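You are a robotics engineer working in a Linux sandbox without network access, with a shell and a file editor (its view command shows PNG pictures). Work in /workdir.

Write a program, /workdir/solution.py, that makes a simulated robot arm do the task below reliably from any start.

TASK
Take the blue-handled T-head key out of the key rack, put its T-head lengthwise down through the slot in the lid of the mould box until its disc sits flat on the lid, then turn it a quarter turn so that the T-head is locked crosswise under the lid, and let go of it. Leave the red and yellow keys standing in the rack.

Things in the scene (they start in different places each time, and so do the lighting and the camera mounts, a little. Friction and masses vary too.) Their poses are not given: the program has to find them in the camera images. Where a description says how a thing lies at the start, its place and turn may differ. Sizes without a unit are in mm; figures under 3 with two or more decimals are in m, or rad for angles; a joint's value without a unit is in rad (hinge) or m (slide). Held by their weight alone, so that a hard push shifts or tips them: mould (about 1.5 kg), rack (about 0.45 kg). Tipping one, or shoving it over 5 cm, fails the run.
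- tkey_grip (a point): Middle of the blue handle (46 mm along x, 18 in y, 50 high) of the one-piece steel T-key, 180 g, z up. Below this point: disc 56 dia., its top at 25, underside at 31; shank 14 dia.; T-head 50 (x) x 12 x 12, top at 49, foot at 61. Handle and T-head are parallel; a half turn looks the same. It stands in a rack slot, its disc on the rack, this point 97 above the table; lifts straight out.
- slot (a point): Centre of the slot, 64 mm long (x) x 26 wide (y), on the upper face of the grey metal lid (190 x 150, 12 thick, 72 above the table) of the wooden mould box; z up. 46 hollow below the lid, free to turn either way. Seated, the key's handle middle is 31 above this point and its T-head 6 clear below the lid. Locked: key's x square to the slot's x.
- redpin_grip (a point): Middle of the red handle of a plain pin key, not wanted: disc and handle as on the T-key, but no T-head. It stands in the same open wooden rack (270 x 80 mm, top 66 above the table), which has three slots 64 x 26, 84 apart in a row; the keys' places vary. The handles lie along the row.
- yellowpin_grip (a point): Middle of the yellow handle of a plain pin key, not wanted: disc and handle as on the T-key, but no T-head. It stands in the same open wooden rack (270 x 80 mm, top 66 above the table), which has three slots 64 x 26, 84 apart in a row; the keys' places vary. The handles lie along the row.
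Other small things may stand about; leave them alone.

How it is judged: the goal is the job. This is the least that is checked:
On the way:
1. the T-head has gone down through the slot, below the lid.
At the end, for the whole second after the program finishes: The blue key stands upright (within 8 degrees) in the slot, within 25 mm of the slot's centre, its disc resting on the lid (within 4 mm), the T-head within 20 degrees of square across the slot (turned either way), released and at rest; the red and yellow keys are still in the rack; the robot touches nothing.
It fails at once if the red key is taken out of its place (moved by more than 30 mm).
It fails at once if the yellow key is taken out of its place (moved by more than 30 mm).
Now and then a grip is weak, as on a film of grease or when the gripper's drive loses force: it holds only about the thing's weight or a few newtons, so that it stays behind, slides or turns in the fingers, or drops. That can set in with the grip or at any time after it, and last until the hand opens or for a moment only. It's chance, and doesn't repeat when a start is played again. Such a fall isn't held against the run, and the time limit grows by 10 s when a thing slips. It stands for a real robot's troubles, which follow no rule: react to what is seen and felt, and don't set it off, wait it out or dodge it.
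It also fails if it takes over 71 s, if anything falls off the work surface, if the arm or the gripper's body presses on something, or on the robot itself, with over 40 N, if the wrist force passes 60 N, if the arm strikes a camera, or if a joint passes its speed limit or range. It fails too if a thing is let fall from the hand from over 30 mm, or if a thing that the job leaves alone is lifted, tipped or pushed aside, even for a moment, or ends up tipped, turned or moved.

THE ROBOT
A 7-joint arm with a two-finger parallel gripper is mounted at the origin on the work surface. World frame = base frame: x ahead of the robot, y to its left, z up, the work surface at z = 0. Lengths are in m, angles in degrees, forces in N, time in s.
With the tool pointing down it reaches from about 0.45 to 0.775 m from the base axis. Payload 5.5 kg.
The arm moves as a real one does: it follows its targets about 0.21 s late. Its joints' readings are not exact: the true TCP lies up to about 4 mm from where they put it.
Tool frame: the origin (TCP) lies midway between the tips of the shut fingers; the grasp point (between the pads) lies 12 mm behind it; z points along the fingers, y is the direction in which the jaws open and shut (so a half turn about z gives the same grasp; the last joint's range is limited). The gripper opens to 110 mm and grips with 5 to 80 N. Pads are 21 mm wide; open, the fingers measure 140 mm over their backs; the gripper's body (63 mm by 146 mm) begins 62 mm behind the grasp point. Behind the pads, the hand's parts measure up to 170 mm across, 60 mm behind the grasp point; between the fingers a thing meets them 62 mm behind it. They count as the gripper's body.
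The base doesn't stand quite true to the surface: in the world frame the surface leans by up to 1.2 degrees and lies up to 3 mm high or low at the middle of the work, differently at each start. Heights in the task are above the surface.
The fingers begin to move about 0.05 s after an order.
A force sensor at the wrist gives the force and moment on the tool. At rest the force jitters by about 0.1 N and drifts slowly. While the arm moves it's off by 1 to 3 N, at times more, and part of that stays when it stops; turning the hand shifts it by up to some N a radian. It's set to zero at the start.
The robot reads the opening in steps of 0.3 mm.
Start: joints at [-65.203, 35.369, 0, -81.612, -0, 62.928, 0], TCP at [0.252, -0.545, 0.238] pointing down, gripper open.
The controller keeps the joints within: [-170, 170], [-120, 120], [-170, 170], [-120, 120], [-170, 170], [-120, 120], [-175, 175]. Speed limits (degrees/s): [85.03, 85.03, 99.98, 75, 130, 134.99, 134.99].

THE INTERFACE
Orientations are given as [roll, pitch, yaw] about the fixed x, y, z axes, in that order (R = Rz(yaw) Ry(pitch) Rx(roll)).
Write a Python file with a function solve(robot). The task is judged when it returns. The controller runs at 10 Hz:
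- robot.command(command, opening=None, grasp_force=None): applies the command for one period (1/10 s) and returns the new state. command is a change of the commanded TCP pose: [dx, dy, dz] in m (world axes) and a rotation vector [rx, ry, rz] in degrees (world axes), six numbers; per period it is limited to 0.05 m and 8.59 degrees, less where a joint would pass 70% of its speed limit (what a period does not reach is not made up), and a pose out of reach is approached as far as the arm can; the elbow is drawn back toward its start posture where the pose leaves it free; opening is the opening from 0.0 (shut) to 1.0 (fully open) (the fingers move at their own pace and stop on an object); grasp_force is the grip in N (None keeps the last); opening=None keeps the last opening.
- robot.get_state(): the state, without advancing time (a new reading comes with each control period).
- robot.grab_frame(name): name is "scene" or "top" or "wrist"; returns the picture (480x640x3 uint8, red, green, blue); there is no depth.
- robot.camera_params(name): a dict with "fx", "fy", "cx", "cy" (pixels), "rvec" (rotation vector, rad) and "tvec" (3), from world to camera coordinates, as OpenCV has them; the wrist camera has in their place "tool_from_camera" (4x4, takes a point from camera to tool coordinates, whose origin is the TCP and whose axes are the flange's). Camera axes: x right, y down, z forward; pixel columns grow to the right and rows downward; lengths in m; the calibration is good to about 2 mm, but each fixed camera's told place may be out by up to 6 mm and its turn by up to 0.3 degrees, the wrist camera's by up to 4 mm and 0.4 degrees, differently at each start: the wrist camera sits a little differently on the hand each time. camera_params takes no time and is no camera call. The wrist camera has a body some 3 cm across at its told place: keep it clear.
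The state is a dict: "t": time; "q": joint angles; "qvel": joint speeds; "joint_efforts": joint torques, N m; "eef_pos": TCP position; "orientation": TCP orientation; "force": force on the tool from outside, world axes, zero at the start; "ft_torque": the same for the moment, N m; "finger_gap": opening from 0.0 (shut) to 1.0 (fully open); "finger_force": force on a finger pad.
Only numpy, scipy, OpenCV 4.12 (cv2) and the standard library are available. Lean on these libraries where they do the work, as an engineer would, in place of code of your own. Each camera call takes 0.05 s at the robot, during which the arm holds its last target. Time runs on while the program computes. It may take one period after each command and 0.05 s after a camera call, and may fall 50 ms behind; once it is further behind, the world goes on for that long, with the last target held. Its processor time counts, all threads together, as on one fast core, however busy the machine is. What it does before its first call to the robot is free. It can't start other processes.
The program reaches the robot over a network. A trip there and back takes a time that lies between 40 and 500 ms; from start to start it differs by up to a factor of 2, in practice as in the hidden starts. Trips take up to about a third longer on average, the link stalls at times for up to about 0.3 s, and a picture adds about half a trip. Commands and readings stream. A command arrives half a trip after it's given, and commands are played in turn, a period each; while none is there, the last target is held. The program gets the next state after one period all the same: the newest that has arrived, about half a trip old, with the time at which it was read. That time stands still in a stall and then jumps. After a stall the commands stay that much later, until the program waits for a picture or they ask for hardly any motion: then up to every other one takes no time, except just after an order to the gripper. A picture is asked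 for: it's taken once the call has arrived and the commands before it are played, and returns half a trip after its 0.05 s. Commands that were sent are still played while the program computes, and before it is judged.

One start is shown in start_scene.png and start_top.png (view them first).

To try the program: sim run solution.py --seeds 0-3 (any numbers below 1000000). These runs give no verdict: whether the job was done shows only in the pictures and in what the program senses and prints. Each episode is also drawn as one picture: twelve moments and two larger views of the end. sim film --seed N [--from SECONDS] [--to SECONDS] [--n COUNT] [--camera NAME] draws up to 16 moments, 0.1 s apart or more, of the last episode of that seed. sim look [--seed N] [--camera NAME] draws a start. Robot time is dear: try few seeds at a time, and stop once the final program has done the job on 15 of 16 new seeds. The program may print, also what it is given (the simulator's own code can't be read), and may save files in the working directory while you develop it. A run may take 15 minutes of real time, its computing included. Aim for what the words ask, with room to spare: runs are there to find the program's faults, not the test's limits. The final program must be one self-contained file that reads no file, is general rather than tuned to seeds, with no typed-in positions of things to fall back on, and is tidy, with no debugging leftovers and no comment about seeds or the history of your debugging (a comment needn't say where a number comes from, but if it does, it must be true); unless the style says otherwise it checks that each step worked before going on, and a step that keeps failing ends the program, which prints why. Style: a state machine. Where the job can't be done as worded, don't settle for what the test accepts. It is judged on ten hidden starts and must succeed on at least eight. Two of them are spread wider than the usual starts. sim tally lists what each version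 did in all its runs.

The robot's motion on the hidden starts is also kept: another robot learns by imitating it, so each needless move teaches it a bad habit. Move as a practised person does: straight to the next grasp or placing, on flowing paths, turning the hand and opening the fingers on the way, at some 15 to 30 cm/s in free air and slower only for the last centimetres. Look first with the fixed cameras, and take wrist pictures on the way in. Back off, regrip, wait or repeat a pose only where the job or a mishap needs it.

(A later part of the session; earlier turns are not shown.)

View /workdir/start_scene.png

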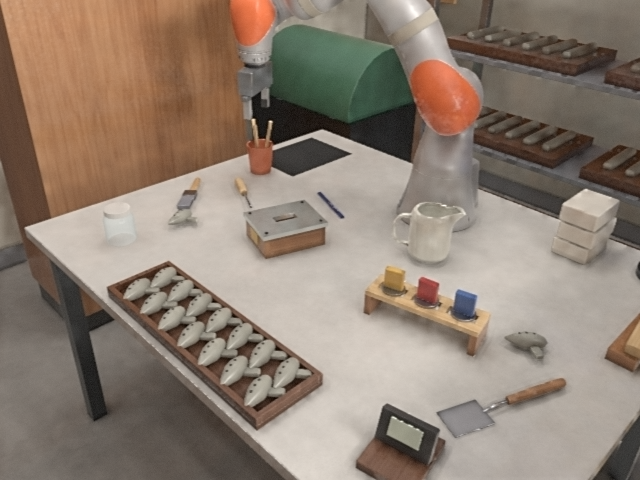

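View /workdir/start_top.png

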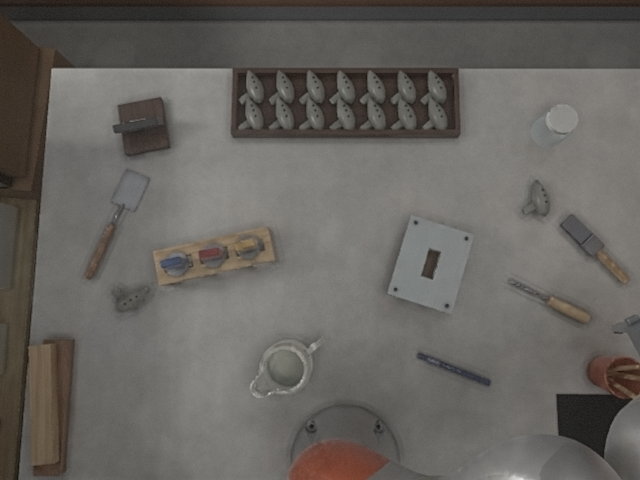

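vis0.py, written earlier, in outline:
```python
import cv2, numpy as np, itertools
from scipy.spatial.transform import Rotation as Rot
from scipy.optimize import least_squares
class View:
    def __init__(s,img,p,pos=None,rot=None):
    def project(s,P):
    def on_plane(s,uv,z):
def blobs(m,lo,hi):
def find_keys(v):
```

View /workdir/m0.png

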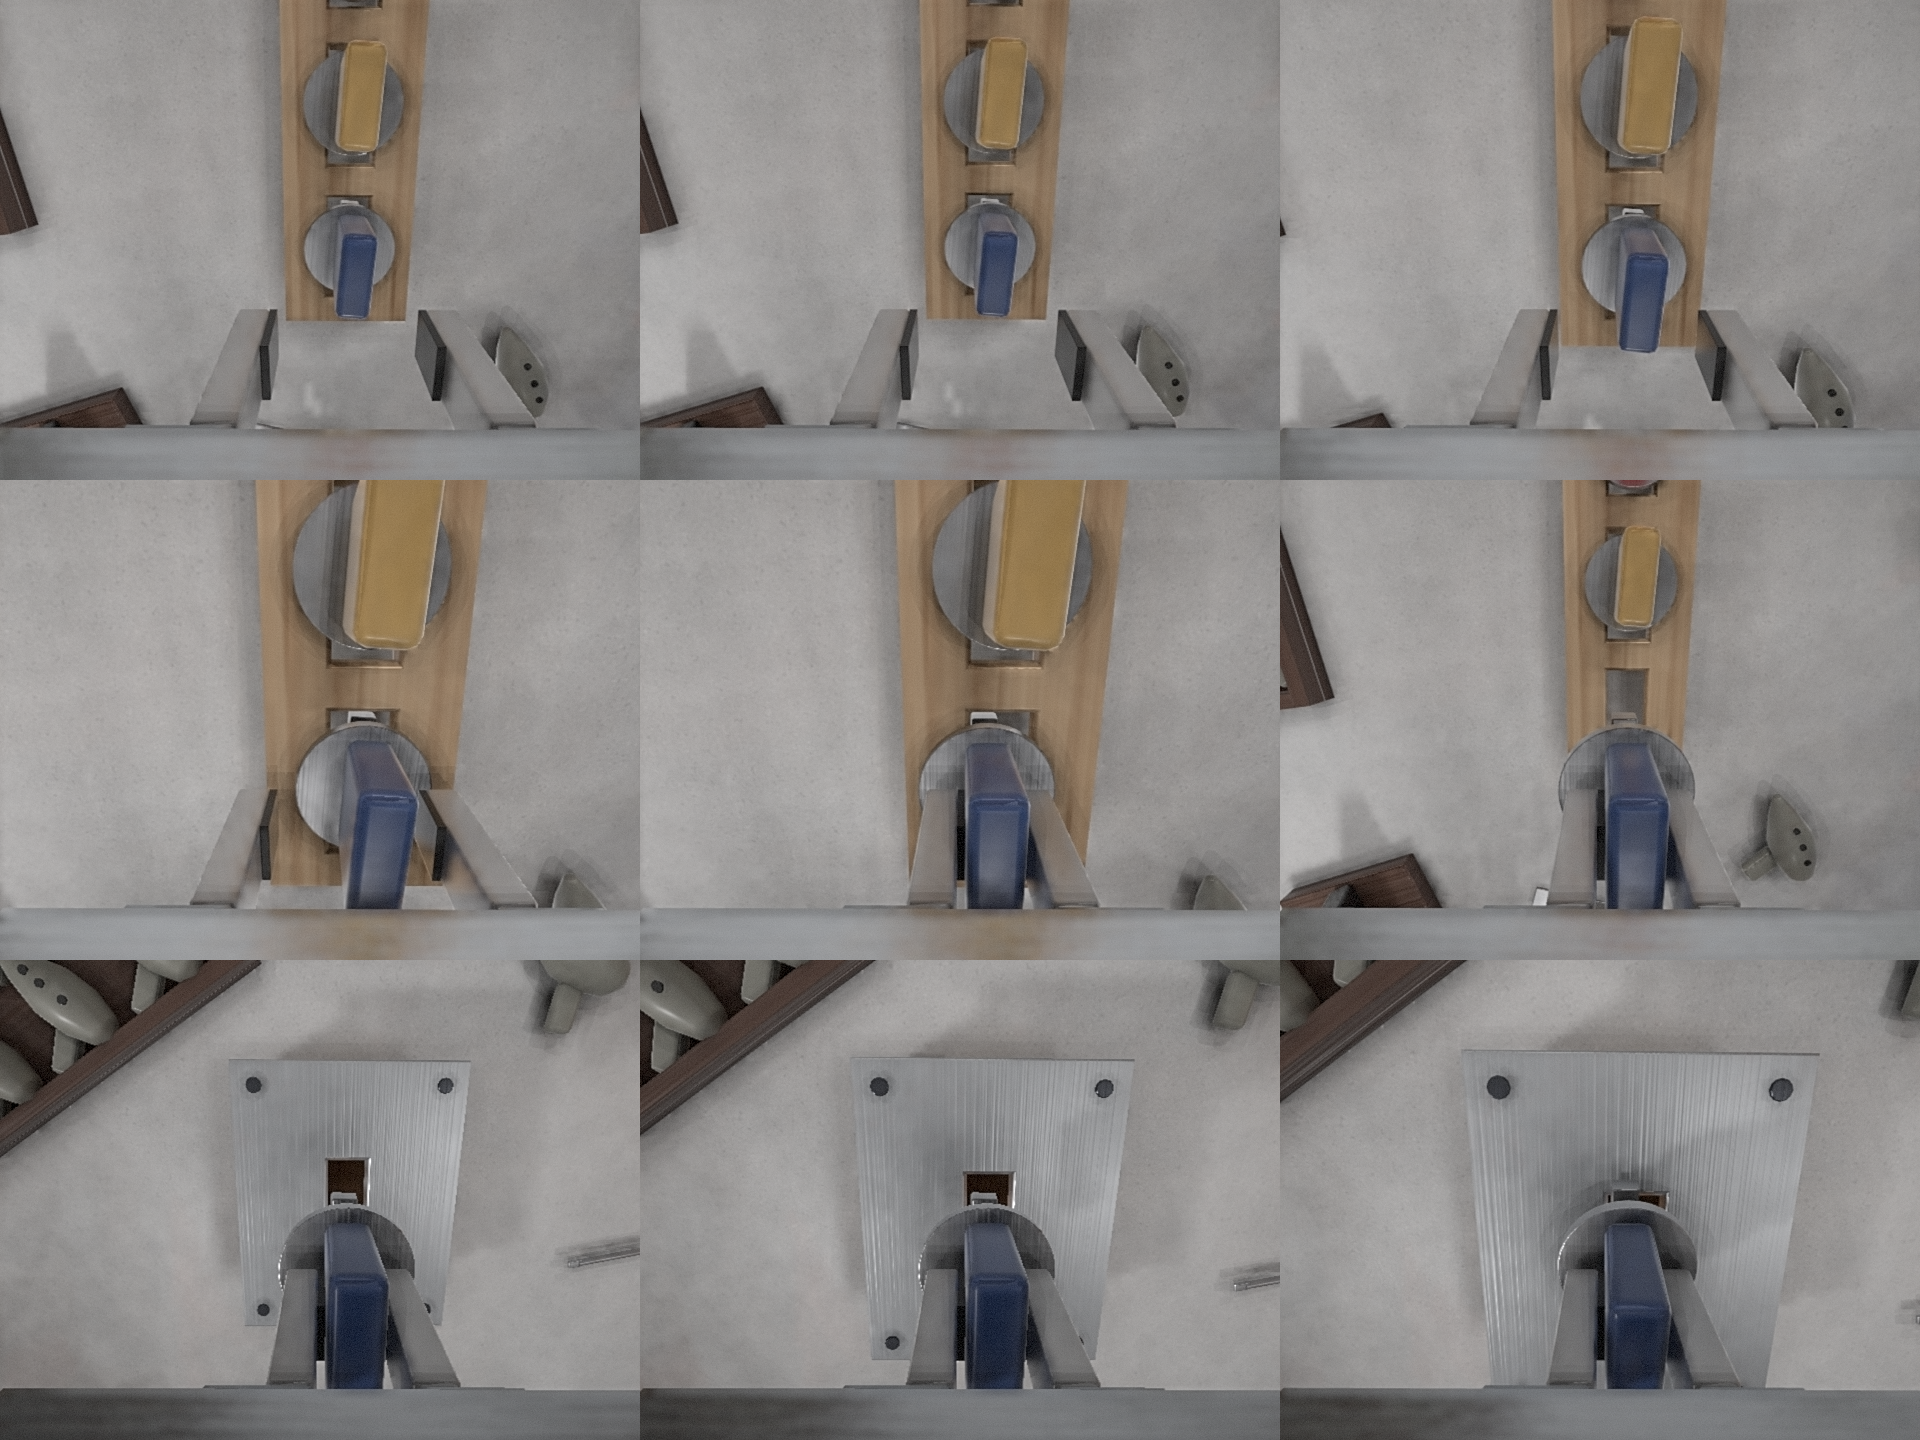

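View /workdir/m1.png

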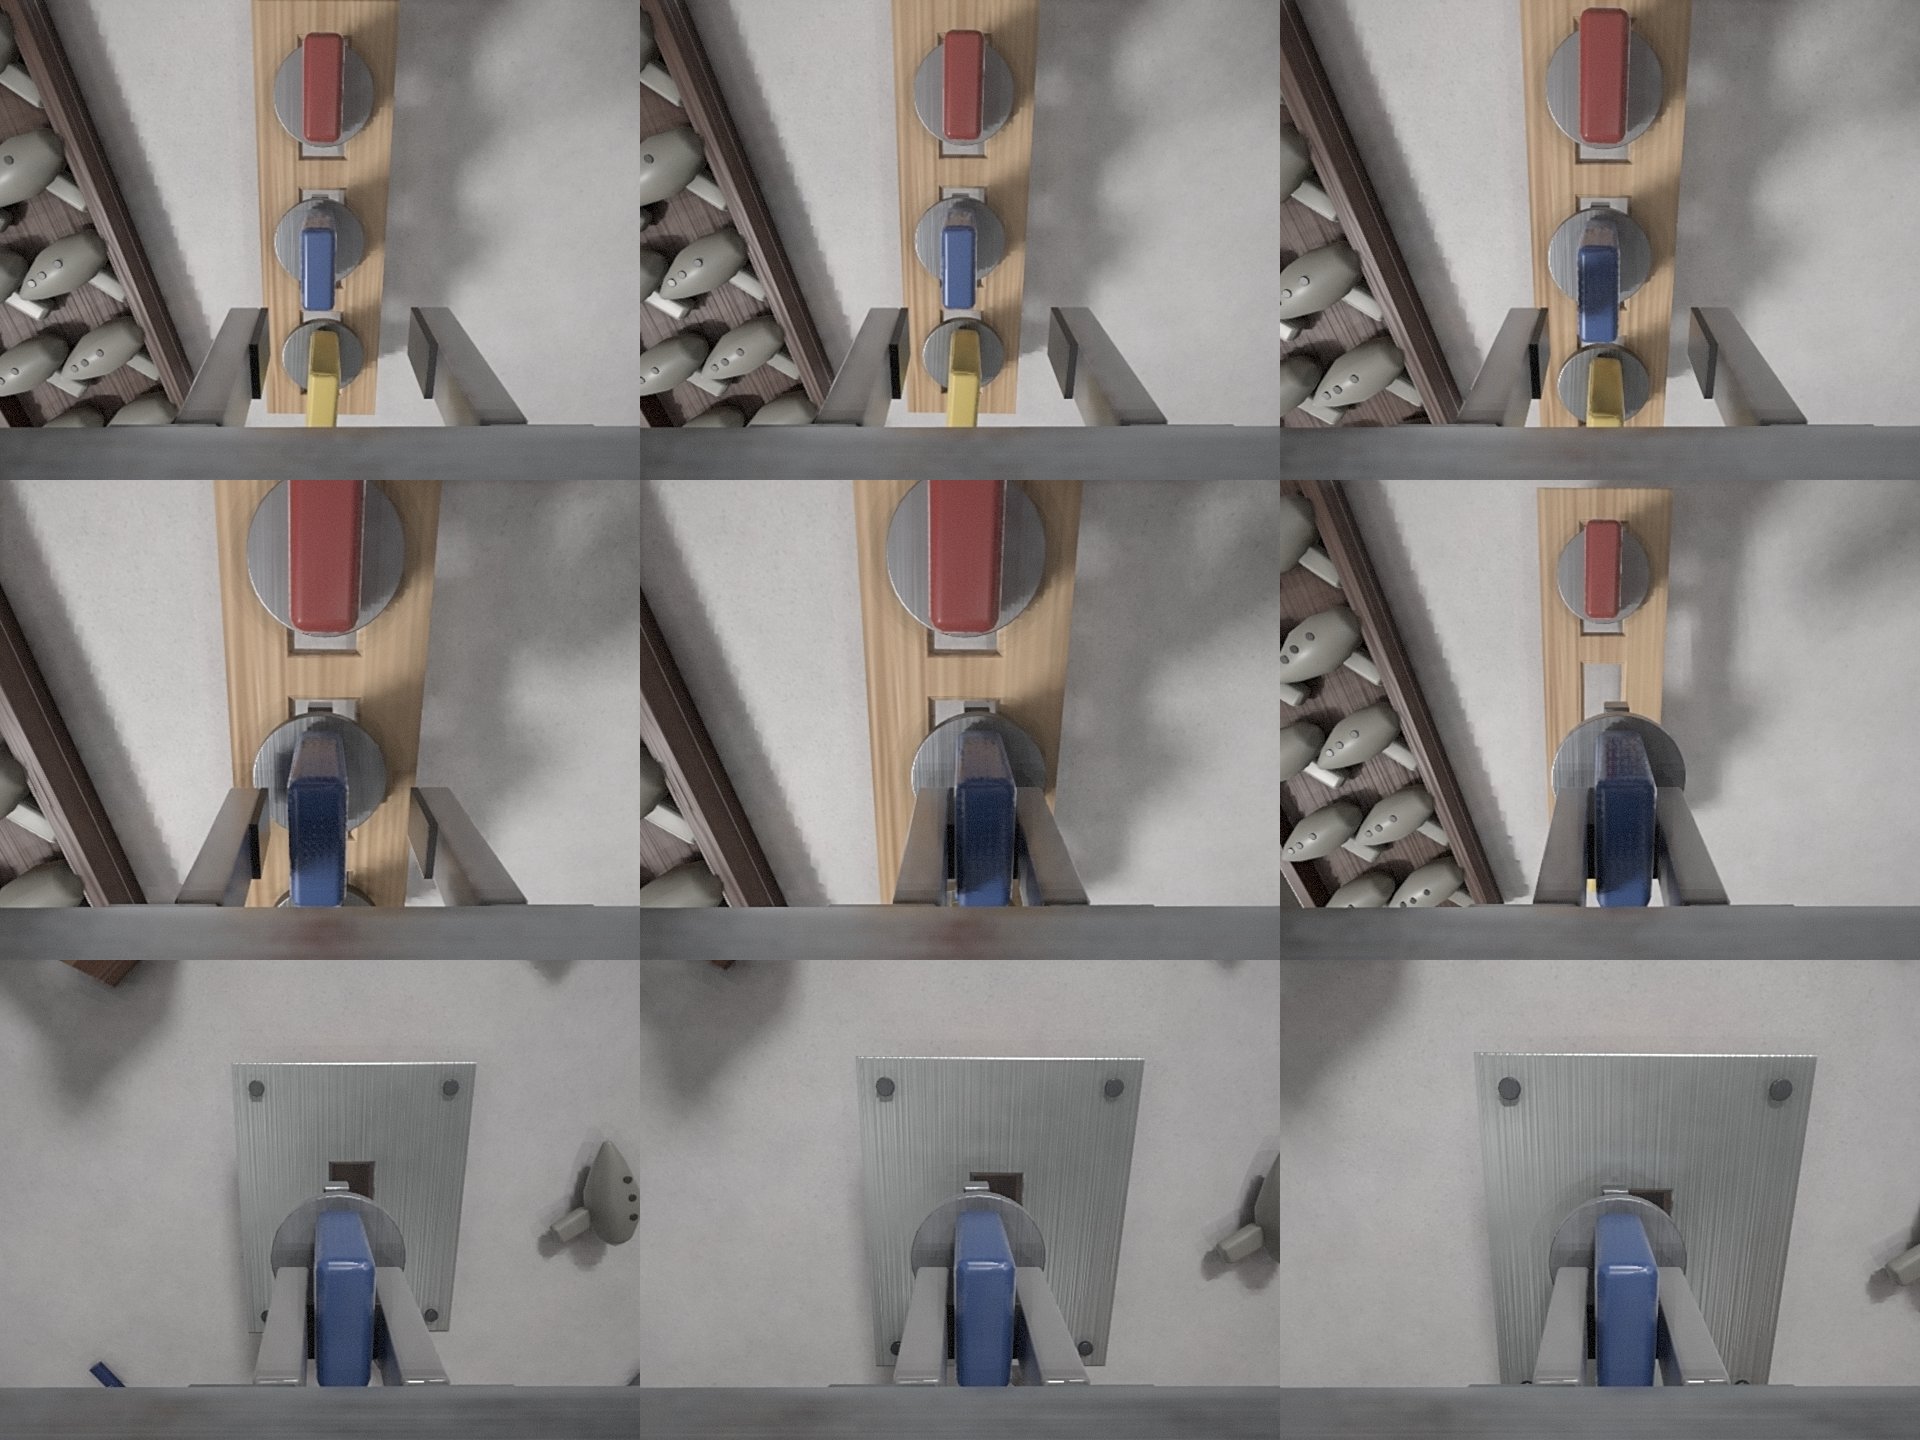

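```bash
cd /workdir; cat > z.py <<'E'
from vis0 import *
import pickle,glob
rows=[]
for f in sorted(glob.glob('data/ex*')):
    log,pics=pickle.load(open(f,'rb'))
    n,im,p,_,s=pics[2]
    v=View(im,p,np.zeros(3),np.eye(3))
    o=cv2.resize(im[180:440,170:550,::-1],None,fx=4,fy=4,interpolation=cv2.INTER_CUBIC)
    for y in(-.0275,.0275):
      for x in(-.0105,.0105):
        for z in(0,-.024):
            u=(v.project([x,y,z])+.5-[170,180])*4; cv2.circle(o,tuple(u.astype(int).tolist()),3,(0,0,255),-1)
    rows.append(o)
cv2.imwrite('m.png',np.vstack(rows))
E
python3 z.py
```

View /workdir/m.png

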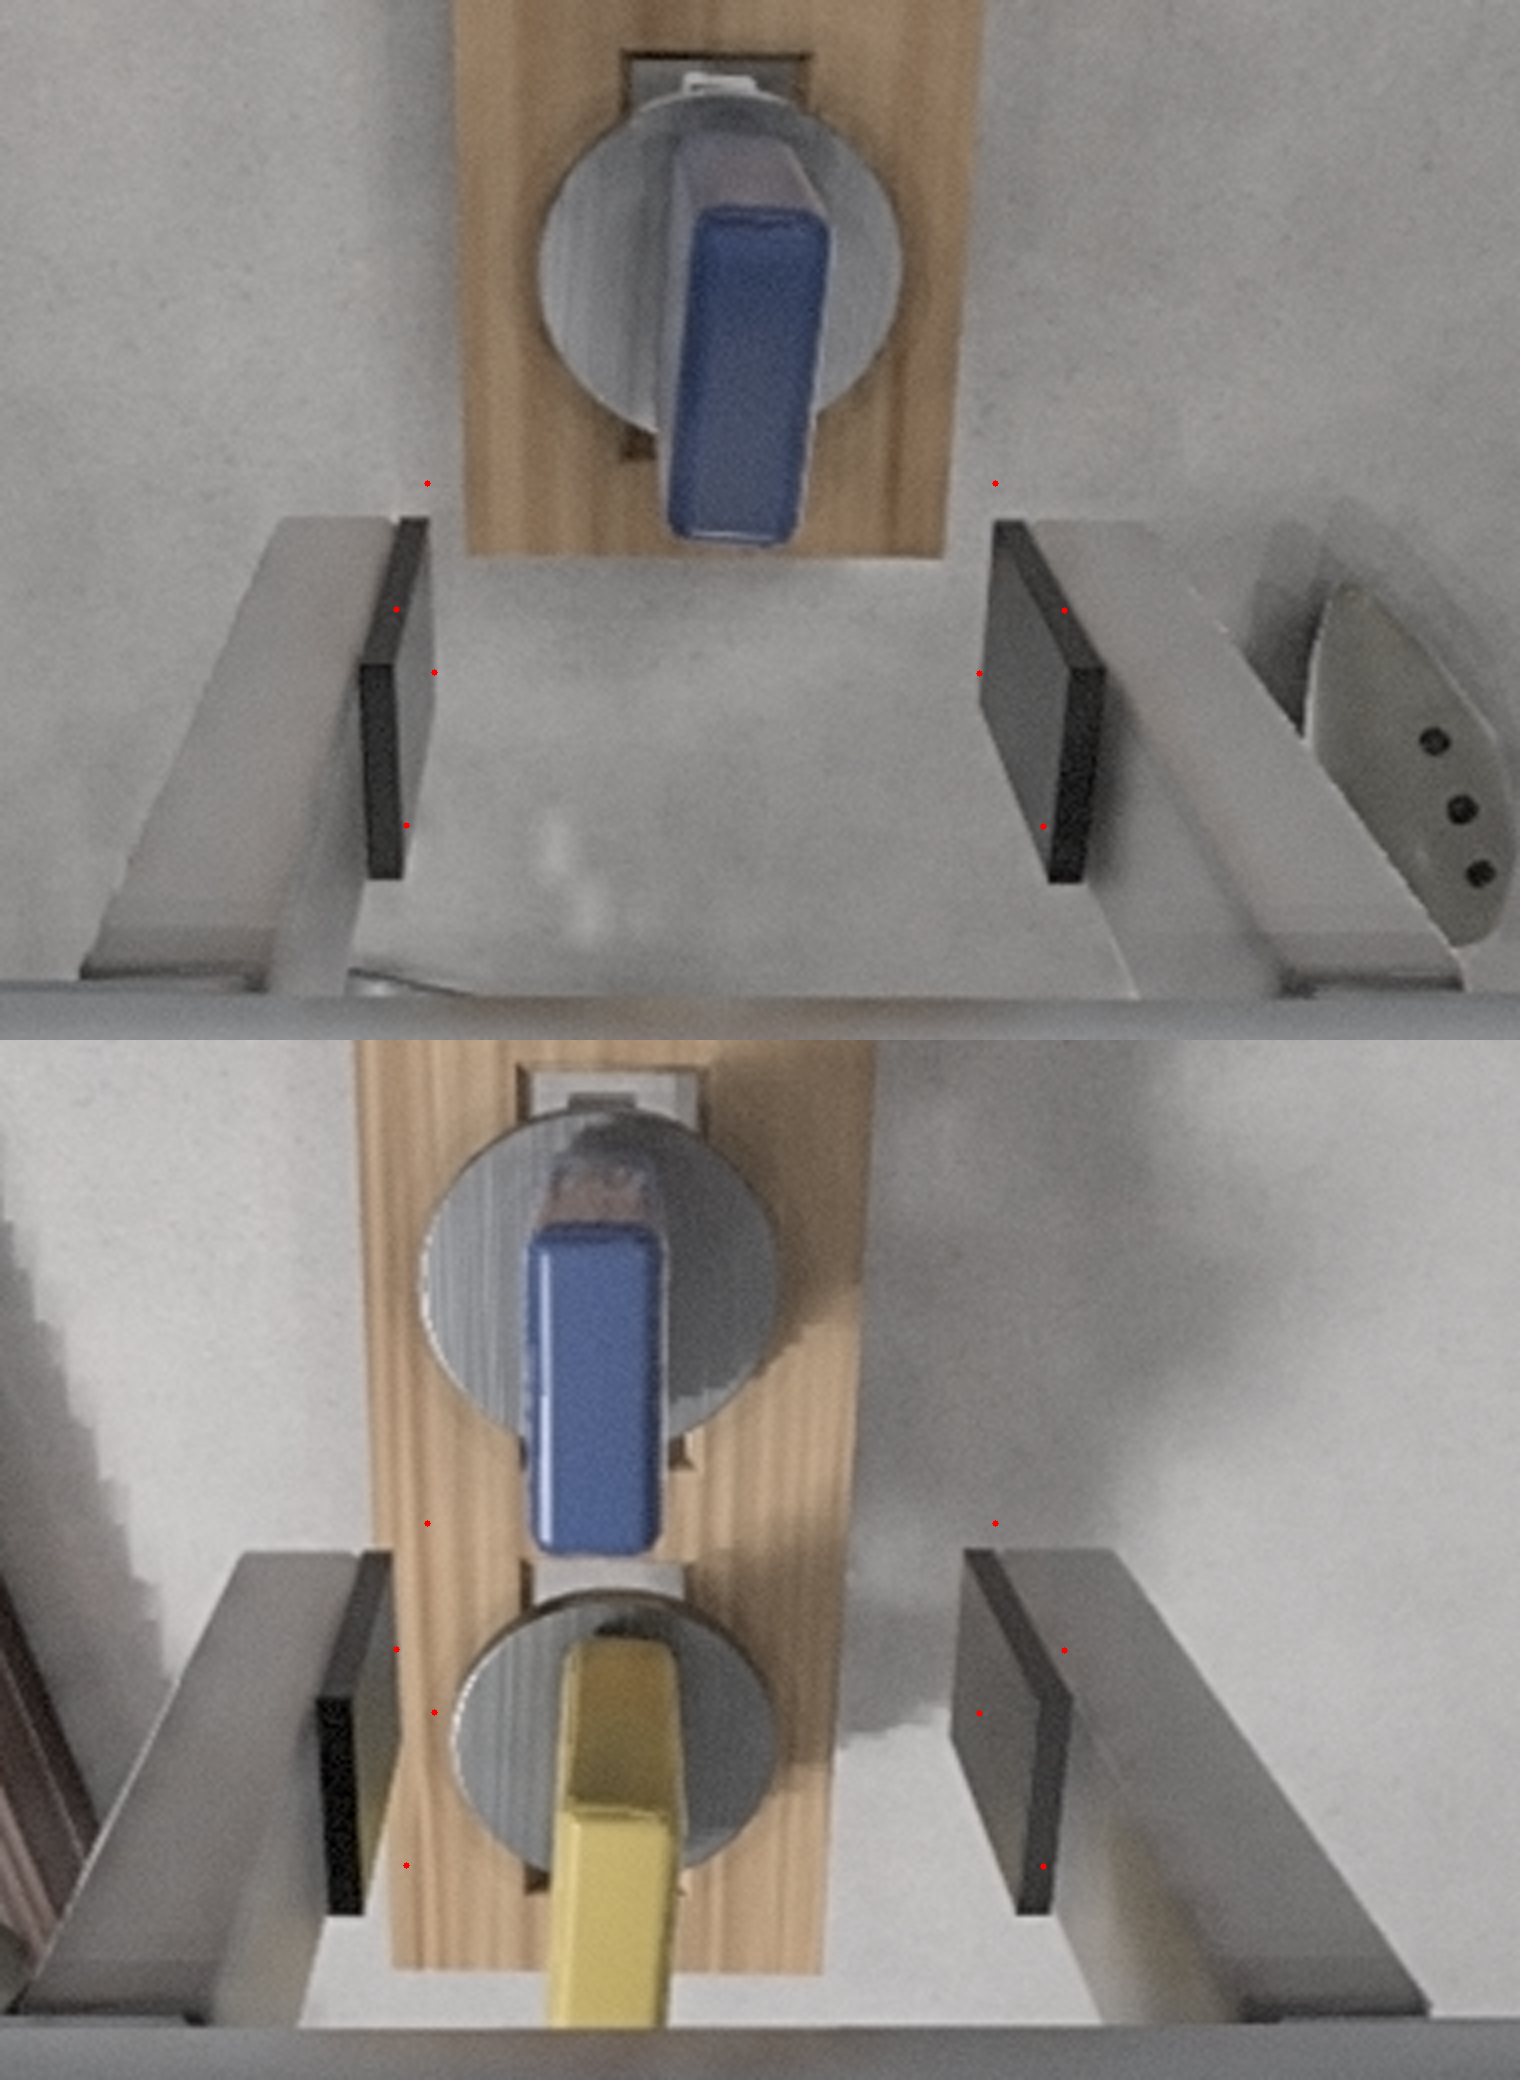

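```bash
cd /workdir; cat > p1.py <<'E'
"""Take the blue T-key from its rack, seat it in the mould's slot and lock it.

A state machine (class Job). The top camera finds key and mould roughly. The
wrist camera, calibrated on the finger pads, measures the key before the grasp,
and the held key and the lid together before the insertion.
Poses are 4x4 matrices; lengths are in m and angles in rad.
"""
import itertools

import cv2
import numpy as np
from scipy.ndimage import convolve1d
from scipy.optimize import least_squares
from scipy.spatial.transform import Rotation, Slerp

cv2.setNumThreads(1)

DEG = np.pi / 180
PERIOD = 0.1

# The key, in the frame of its handle's middle.
HANDLE_HALF = np.array([0.023, 0.009, 0.025])
DISC_RADIUS, DISC_TOP, DISC_UNDER = 0.028, -0.025, -0.031
HEAD_HALF, HEAD_MIDDLE, FOOT = np.array([0.025, 0.006, 0.006]), -0.055, -0.061

# Rack and mould.
RACKED_HEIGHT, RACK_PITCH = 0.097, 0.084
LID_HEIGHT = 0.072
SCREWS = np.array([[x, y, 0.002] for x in (-0.08, 0.08) for y in (-0.06, 0.06)])

# The hand.
FULL_GAP, GRASP_DEPTH = 0.110, 0.012
PAD_HALF_WIDTH, PAD_THICKNESS, PAD_LENGTH = 0.0105, 0.0025, 0.026


# ---------------------------------------------------------------- geometry

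def pose(xyz=(0, 0, 0), rotvec=(0, 0, 0)):
    """A pose, or a stack of poses, from position and rotation vector."""
    xyz = np.asarray(xyz, float)
    out = np.zeros(xyz.shape[:-1] + (4, 4))
    out[..., :3, :3] = Rotation.from_rotvec(rotvec).as_matrix()
    out[..., :3, 3] = xyz
    out[..., 3, 3] = 1
    return out


def spin(angle):
    return pose(rotvec=(0, 0, angle))


def apply(frame, points):
    return points @ np.swapaxes(frame[..., :3, :3], -1, -2) + frame[..., None, :3, 3]


def inv(frame):
    return np.linalg.inv(frame)


def unit(vectors):
    return vectors / np.maximum(np.linalg.norm(vectors, axis=-1, keepdims=True), 1e-12)


def wrap(angle, period=2 * np.pi):
    return (angle + period / 2) % period - period / 2


def heading(vector):
    return np.arctan2(vector[1], vector[0])


def yaw(frame):
    return heading(frame[:, 0])


def lean(frame):
    return np.arccos(np.clip(frame[2, 2], -1, 1))


def at_height(frame, z):
    return pose((0, 0, z - frame[2, 3])) @ frame


def distance(a, b):
    return np.linalg.norm(a[:3, 3] - b[:3, 3])


def turn_between(a, b):
    """Rotation vector, in world axes, that takes pose a to pose b."""
    return Rotation.from_matrix(b[:3, :3] @ a[:3, :3].T).as_rotvec()


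def behind_box(points, eye, middle, half):
    """Which points an axis-parallel box hides from the eye."""
    rays = points - eye + 1e-12
    a, b = (middle - half - eye) / rays, (middle + half - eye) / rays
    enter, leave = np.minimum(a, b).max(1), np.maximum(a, b).min(1)
    return (enter < leave) & (enter < 1)


# ------------------------------------------------------------------ vision

class View:
    """A white-balanced picture with its camera's intrinsics and pose."""

    def __init__(self, image, params, camera):
        sample = image[::8, ::8].reshape(-1, 3).astype(np.float32) + 1
        tint = np.median(sample / sample.mean(1, keepdims=True), axis=0)
        self.rgb = image.astype(np.float32) / tint
        self.grey = cv2.cvtColor(self.rgb, cv2.COLOR_RGB2GRAY)
        self.focal = np.array([params["fx"], params["fy"]])
        self.centre = np.array([params["cx"], params["cy"]])
        self.camera = camera

    @property
    def eye(self):
        return self.camera[:3, 3]

    def project(self, points):
        local = (points - self.eye) @ self.camera[:3, :3]
        return local[..., :2] / local[..., 2:] * self.focal + self.centre

    def ray(self, pixel):
        return unit(self.camera[:3, :3] @ np.append((pixel - self.centre) / self.focal, 1))

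    def on_level(self, pixel, z):
        ray = self.ray(pixel)
        return self.eye + ray * (z - self.eye[2]) / ray[2]

    def blobs(self, mask, z, least, most):
        """Centres, on the level z, of the mask's blobs with an area (m^2) in range."""
        _, _, stats, centres = cv2.connectedComponentsWithStats(mask.astype(np.uint8))
        found = []
        for pixels, centre in zip(stats[1:, cv2.CC_STAT_AREA], centres[1:]):
            if pixels >= 4:
                point = self.on_level(centre, z)
                scale = (point - self.eye) @ self.camera[:3, 2] / self.focal[0]
                if least <= pixels * scale ** 2 <= most:
                    found.append(point)
        return np.reshape(found, (-1, 3))

    def coloured(self, hue, tolerance, saturation):
        hsv = cv2.cvtColor(cv2.blur(self.rgb, (3, 3)), cv2.COLOR_RGB2HSV)
        off = np.abs(hsv[..., 0] - hue)
        return (np.minimum(off, 360 - off) < tolerance) & (hsv[..., 1] > saturation)

    def blue(self):
        return self.coloured(222, 25, 0.2)

    def darkness(self, size):
        """How much darker, 0 to 1, spots under `size` pixels are than their surround."""
        grey = cv2.GaussianBlur(self.grey, (0, 0), size / 25)
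        surround = cv2.morphologyEx(grey, cv2.MORPH_CLOSE, np.ones((size, size), np.uint8))
        return 1 - grey / (surround + 1)

    def features(self):
        """Log brightness and blue-against-red, the two channels in which edges are sought."""
        log = cv2.log(cv2.GaussianBlur(self.rgb, (0, 0), 0.8) + 20)
        return cv2.transform(log, np.array([[0.33, 0.34, 0.33], [-1.2, 0, 1.2]]))


def sample(image, pixels):
    return cv2.remap(image, pixels.astype(np.float32), None, cv2.INTER_LINEAR,
                     borderMode=cv2.BORDER_REPLICATE)


# An outline has one row per edge point: place, outward direction, and the expected
# outward change of the two feature channels (zeros where any change will do).
ANY, DARK_INSIDE, BLUE_INSIDE = (0, 0), (1, 0), (0, -1)


def edge(start, end, outward, count, contrast=ANY):
    points = np.linspace(start, end, 2 * count + 1)[1::2]
    along = unit(np.subtract(end, start))
    return np.hstack([points, np.tile([*along, *outward, *contrast], (count, 1))])


def outline_in_view(view, outline, frames):
    """Pixels and outward pixel normals of an outline at one pose or a stack of poses."""
    points = outline[:, :3]
    pixels = view.project(apply(frames, points))
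    along = unit(view.project(apply(frames, points + 1e-4 * outline[:, 3:6])) - pixels)
    outward = view.project(apply(frames, points + 1e-4 * outline[:, 6:9])) - pixels
    normals = along[..., ::-1] * (1, -1)
    return pixels, normals * np.sign((normals * outward).sum(-1, keepdims=True))


def edge_strength(change, contrast):
    """0 to 1, from the outward change of the feature channels."""
    a, b = change[..., 0], change[..., 1]
    signed = np.maximum(a * contrast[..., 0] + b * contrast[..., 1], 0)
    size = np.where(contrast.any(-1), signed, np.hypot(a, b))
    return size / (size + 0.15)


def search_outline(view, features, outline, frames, reach):
    """The pose, of those given, at which the outline lies best on the picture's edges."""
    _, normals = outline_in_view(view, outline, frames[len(frames) // 2])
    pixels = view.project(apply(frames, outline[:, :3]))
    change = sample(features, pixels + reach * normals) - sample(features, pixels - reach * normals)
    return frames[edge_strength(change, outline[:, 9:]).mean(1).argmax()]


def refine_outline(view, features, outline, frame, spread):
    """Pull an outline onto the nearest edges; `spread` is the freedom of the six pose
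    parameters. Returns the pose and the share of the outline that lies on an edge."""
    spread = np.asarray(spread)
    shift = np.zeros(6)

    def shifted(x):
        return frame @ pose(*np.split(x * spread, 2))

    for reach in (5, 3, 2):
        pixels, normals = outline_in_view(view, outline, shifted(shift))
        steps = np.arange(-reach, reach + 0.1, 0.25)
        line = pixels[:, None] + steps[:, None] * normals[:, None]
        change = sample(features, line + normals[:, None]) - sample(features, line - normals[:, None])
        strength = edge_strength(change, outline[:, None, 9:])
        best = (strength * (1 - 0.15 * (steps / reach) ** 2)).argmax(1)
        rows = np.arange(len(outline))
        targets, weights = line[rows, best], strength[rows, best]

        def misses(x):
            return ((view.project(apply(shifted(x), outline[:, :3])) - targets) * normals).sum(1)

        shift = least_squares(lambda x: np.append(misses(x) * weights, x), shift,
                              loss="soft_l1", f_scale=0.3, max_nfev=8).x
    return shifted(shift), np.mean((np.abs(misses(shift)) < 1.3) & (weights > 0.2))


def pose_grid(frame, x=(0,), y=(0,), z=(0,), rx=(0,), ry=(0,), rz=(0,)):
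    grid = np.array(list(itertools.product(x, y, z, rx, ry, rz)), float)
    return frame @ pose(grid[:, :3], grid[:, 3:])


def around(reach, step):
    return np.arange(-reach, reach + step / 2, step)


def pad_outline(gap):
    """The pads' black rims that face the wrist camera, in the tool frame."""
    w, back = PAD_HALF_WIDTH, -PAD_LENGTH
    edges = []
    for side in (-1, 1):
        inner, outer = side * gap / 2, side * (gap / 2 + PAD_THICKNESS)
        for y, out in ((inner, -side), (outer, side)):
            edges.append(edge((-w, y, 0), (-w, y, back), (0, out, 0), 6, DARK_INSIDE))
            edges.append(edge((-w, y, back), (w, y, back), (0, out, 0), 8, DARK_INSIDE))
        edges.append(edge((-w, inner, 0), (-w, outer, 0), (0, 0, 1), 4, DARK_INSIDE))
        edges.append(edge((w, inner, back), (w, outer, back), (1, 0, 0), 4, DARK_INSIDE))
    return np.vstack(edges)


def measure_pads(view, tool, gap):
    """Where the tool appears to be, going by its pads, and the quality of the fit."""
    features, outline = view.features(), pad_outline(gap)
    grid = pose_grid(tool, x=around(0.006, 0.001), y=around(0.006, 0.00075), z=around(0.004, 0.002))
    rough = search_outline(view, features, outline, grid, 2.5)
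    return refine_outline(view, features, outline, rough, [0.003] * 3 + [0.1 * DEG] * 2 + [0.3 * DEG])


def upright_outline(eye):
    """Edges of the key seen from above; `eye` is the camera's place in the key's frame."""
    x, y, z = HANDLE_HALF - (0.0003, 0.0003, 0.002)      # the handle's edges are rounded
    edges = []
    for s in (-1, 1):
        edges.append(edge((-0.9 * x, s * y, z), (0.9 * x, s * y, z), (0, s, 0), 14, BLUE_INSIDE))
        edges.append(edge((s * x, -0.7 * y, z), (s * x, 0.7 * y, z), (s, 0, 0), 10, BLUE_INSIDE))
    angles = np.arange(0, 360, 5) * DEG
    radial = np.column_stack([np.cos(angles), np.sin(angles), 0 * angles])
    rim = DISC_RADIUS * radial
    rim[:, 2] = np.where(radial @ eye > DISC_RADIUS, DISC_UNDER + 0.0005, DISC_TOP - 0.0005)
    disc = np.hstack([rim, np.cross((0, 0, 1), radial), radial, np.zeros((len(rim), 2))])
    return np.vstack(edges + [disc[~behind_box(rim, eye, 0, HANDLE_HALF + 0.002)]])


def eye_in(view, frame):
    return apply(inv(frame), view.eye[None])[0]


def measure_standing_key(view, guess):
    """Pose of the upright key near `guess` in a wrist picture, or None."""
    top = guess[2, 3] + HANDLE_HALF[2]
    spots = view.blobs(view.blue(), top, 3e-4, 3e-3)
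    offsets = np.linalg.norm(spots[:, :2] - guess[:2, 3], axis=1)
    if not len(spots) or offsets.min() > 0.04:
        return None
    key = guess.copy()
    key[:2, 3] = spots[offsets.argmin(), :2]
    features, outline = view.features(), upright_outline(eye_in(view, key))
    grid = pose_grid(key, x=around(0.0105, 0.0015), y=around(0.003, 0.0015),
                     z=around(0.008, 0.004), rz=around(12 * DEG, 4 * DEG))
    key = search_outline(view, features, outline, grid, 2.5)
    key, quality = refine_outline(view, features, upright_outline(eye_in(view, key)), key,
                                  [0.005] * 3 + [0.5 * DEG] * 2 + [5 * DEG])
    print("DBG standing", round(quality, 2))
    return key if quality > 0.5 else None


def hidden_by_hand(points, eye, gap):
    """Which points the fingers or the gripper's body hide; all in the tool frame."""
    hidden = behind_box(points, eye, np.array([0, 0, -0.1]), np.array([0.034, 0.085, 0.027]))
    for side in (-1, 1):
        middle = np.array([0, side * (gap / 2 + 0.0095), -0.04])
        hidden |= behind_box(points, eye, middle, np.array([0.012, 0.007, 0.041]))
    return hidden


def measure_held_key(view, tool, expected):
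    """Pose of the key between the pads, where it may have slid or swung, or None."""
    features = view.features()

    def visible(key):
        outline = upright_outline(eye_in(view, key))
        points = apply(inv(tool) @ key, outline[:, :3])
        return outline[~hidden_by_hand(points, eye_in(view, tool), 2 * HANDLE_HALF[1])]

    def refined(key, swing):
        return refine_outline(view, features, visible(key), key,
                              [0.003, 0.0005, 0.003, 0.1 * DEG, swing, 0.2 * DEG])

    key, quality = refined(expected, 0.3 * DEG)
    print("DBG held", round(quality, 2))
    return key if quality > 0.5 else None


def find_keys(view):
    """The blue key's pose and the other two keys' places in the top picture, or None."""
    def handles(mask):
        return view.blobs(mask, RACKED_HEIGHT + 0.015, 2e-4, 2.5e-3)

    best, least = None, 0.015
    for blue, red in itertools.product(handles(view.blue()), handles(view.coloured(358, 14, 0.28))):
        span = np.linalg.norm(red - blue)
        error = min(abs(span - RACK_PITCH), abs(span - 2 * RACK_PITCH))
        if error < least:
            best, least = (blue, red), error
    if best is None:
        return None
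    blue, red = best
    return pose((*blue[:2], RACKED_HEIGHT), (0, 0, heading(red - blue)))


def find_slot(view):
    """Rough pose of the slot in the top picture: a dark patch amid four screws. Or None."""
    darkness = view.darkness(17)
    spots = np.vstack([view.blobs(darkness > level, LID_HEIGHT, 1.5e-5, 2e-4) for level in (0.2, 0.35)])
    patches = np.vstack([view.blobs(darkness > level, LID_HEIGHT, 7e-4, 2.4e-3) for level in (0.2, 0.35)])
    best, least = None, 0.025
    for patch in patches:
        near = spots[np.abs(np.linalg.norm(spots - patch, axis=1) - np.linalg.norm(SCREWS[0])) < 0.008]
        for spot, screw in itertools.product(near, SCREWS[:2]):
            slot = pose(patch, (0, 0, heading(spot - patch) - heading(screw)))
            gaps = np.linalg.norm(apply(slot, SCREWS)[:, None, :2] - near[:, :2], axis=2).min(1)
            error = np.minimum(gaps, 0.015).sum()
            if error < least:
                best, least = slot, error
    return best


def measure_slot(view, guess):
    """Pose of the slot from at least three of the lid's screws in a wrist picture, or None."""
    darkness = view.darkness(31)
    expected = apply(guess, SCREWS)
    spots = np.vstack([view.blobs(darkness > level, expected[:, 2].mean(), 4e-5, 1.7e-4)
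                       for level in (0.2, 0.3, 0.45)])
    if not len(spots):
        return None
    shifts = (spots[:, None] - expected).reshape(-1, 3)
    shifts = shifts[np.linalg.norm(shifts, axis=1) < 0.035]
    if not len(shifts):
        return None
    gaps = np.linalg.norm((expected + shifts[:, None])[:, :, None] - spots, axis=3)
    gaps = gaps[np.minimum(gaps.min(2), 0.015).sum(1).argmin()]
    seen = gaps.min(1) < 0.015
    if seen.sum() < 3:
        return None
    pixels = view.project(spots[gaps.argmin(1)[seen]])
    spread = np.array([0.05, 0.05, 0.03, 1.5 * DEG, 1.5 * DEG, 20 * DEG])

    def shifted(x):
        return guess @ pose(*np.split(x * spread, 2))

    fit = least_squares(lambda x: np.append(view.project(apply(shifted(x), SCREWS[seen])) - pixels, x),
                        np.zeros(6))
    print("DBG screws", seen, fit.fun.round(2))
    return shifted(fit.x) if np.abs(fit.fun[:-6]).max() < 2.5 else None
E
cat > t1.py <<'E'
import p1,time
from p1 import *
import pickle,glob
np.set_printoptions(precision=2,suppress=True,linewidth=200)
def show(T): return T[:3,3]*1e3, Rotation.from_matrix(T[:3,:3]).as_euler('xyz',degrees=True)
def tp(s): return pose(s['eef_pos'],Rotation.from_euler('xyz',s['orientation'],degrees=True).as_rotvec())
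W=[]
for f in sorted(glob.glob('data/start*')):
    d=pickle.load(open(f,'rb'));W.append((d['wrist'],d['wrist_p'],.11))
    v=View(d['top'],d['top_p'],inv(pose(d['top_p']['tvec'],d['top_p']['rvec'])));t=time.time();print(show(find_keys(v)),show(find_slot(v)),time.time()-t)
EX=[pickle.load(open(f,'rb'))[1] for f in sorted(glob.glob('data/ex*'))]
W+=[(p[2][1],p[2][2],.055) for p in EX]
for L in(.024,.025,.026,.027,.028):
  p1.PAD_LENGTH=L;print(L)
  for im,p,g in W:
    t=time.time();T,q=measure_pads(View(im,p,p['tool_from_camera']),np.eye(4),g);print(show(T),q,round(time.time()-t,3))
E
python3 t1.py
```

```text
(array([532.43, 308.51,  97.  ]), array([  0.  ,   0.  , -97.17])) (array([ 599.35, -241.69,   72.  ]), array([  0. ,   0. , 147.1])) 0.026986122131347656
(array([599.86, 256.79,  97.  ]), array([  0.  ,   0.  , 121.35])) (array([ 513.19, -212.68,   72.  ]), array([  0.  ,   0.  , -38.82])) 0.02270054817199707
(array([528.86, 147.57,  97.  ]), array([  0.  ,   0.  , -95.87])) (array([ 540.4 , -304.33,   72.  ]), array([0.  , 0.  , 6.99])) 0.018089771270751953
(array([610.85,  96.33,  97.  ]), array([   0.  ,    0.  , -103.45])) (array([ 518.49, -249.3 ,   72.  ]), array([   0.  ,    0.  , -144.03])) 0.020474672317504883
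0.024
(array([ 2.94, -0.04, -3.6 ]), array([ 0.  , -0.  ,  0.38])) 0.9722222222222222 0.04
(array([ 2.13, -0.72, -4.97]), array([-0.01, -0.  , -0.07])) 0.9444444444444444 0.025
(array([-0.28,  0.39, -5.58]), array([-0.01, -0.  ,  0.03])) 0.9722222222222222 0.025
(array([ 1.47,  3.29, -4.41]), array([-0.  , -0.  , -0.04])) 0.9861111111111112 0.025
(array([ 2.72,  0.13, -3.46]), array([ 0.  , -0.01,  0.28])) 0.9583333333333334 0.024
(array([ 1.21,  3.23, -4.6 ]), array([-0.  , -0.  ,  0.01])) 1.0 0.024
0.025
(array([ 2.97, -0.05, -2.58]), array([ 0.01, -0.  ,  0.35])) 1.0 0.024
(array([ 2.15, -0.72, -3.95]), array([-0.01, -0.  , -0.1 ])) 0.9027777777777778 0.024
(array([-0.26,  0.4 , -4.59]), array([-0.01, -0.  ,  0.01])) 1.0 0.026
(array([ 1.54,  3.29, -3.45]), array([-0.  , -0.  , -0.09])) 1.0 0.025
(array([ 2.89,  0.1 , -2.33]), array([ 0.01, -0.  ,  0.24])) 0.9861111111111112 0.025
(array([ 1.34,  3.23, -3.56]), array([-0.  , -0.  , -0.05])) 0.9861111111111112 0.026
0.026
(array([ 3.11, -0.02, -1.64]), array([0.01, 0.01, 0.24])) 1.0 0.026
(array([ 2.27, -0.68, -3.01]), array([-0.  ,  0.  , -0.23])) 0.9722222222222222 0.037
(array([-0.2 ,  0.39, -3.62]), array([-0.  ,  0.  ,  0.01])) 1.0 0.038
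(array([ 1.7 ,  3.3 , -2.51]), array([-0.  ,  0.01, -0.22])) 1.0 0.038
(array([ 3.16,  0.08, -1.2 ]), array([0.01, 0.01, 0.19])) 0.9722222222222222 0.038
(array([ 1.53,  3.22, -2.49]), array([-0.,  0.,  0.])) 1.0 0.03
0.027
(array([ 3.24,  0.01, -0.65]), array([0.01, 0.01, 0.11])) 0.9583333333333334 0.024
(array([ 2.32, -0.66, -2.01]), array([-0.  ,  0.01, -0.32])) 0.9305555555555556 0.024
(array([-0.09,  0.41, -2.66]), array([-0.  ,  0.01, -0.03])) 0.9861111111111112 0.024
(array([ 1.75,  3.32, -1.53]), array([-0.  ,  0.01, -0.24])) 0.9722222222222222 0.025
(array([ 3.36,  0.07, -0.19]), array([0.  , 0.01, 0.01])) 0.9861111111111112 0.025
(array([ 1.72,  3.21, -1.55]), array([-0.  ,  0.01,  0.01])) 1.0 0.024
0.028
(array([3.2 , 0.  , 0.35]), array([0.01, 0.01, 0.07])) 0.9444444444444444 0.024
(array([ 2.29, -0.66, -0.99]), array([-0.  ,  0.  , -0.39])) 0.8611111111111112 0.026
(array([-0.09,  0.41, -1.63]), array([-0.  ,  0.01, -0.04])) 0.8888888888888888 0.026
(array([ 1.73,  3.32, -0.51]), array([-0.  ,  0.01, -0.31])) 0.8888888888888888 0.025
(array([3.43, 0.06, 0.86]), array([ 0.  ,  0.01, -0.  ])) 0.9166666666666666 0.024
(array([ 1.81,  3.2 , -0.5 ]), array([0.  , 0.01, 0.01])) 0.9305555555555556 0.024
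```

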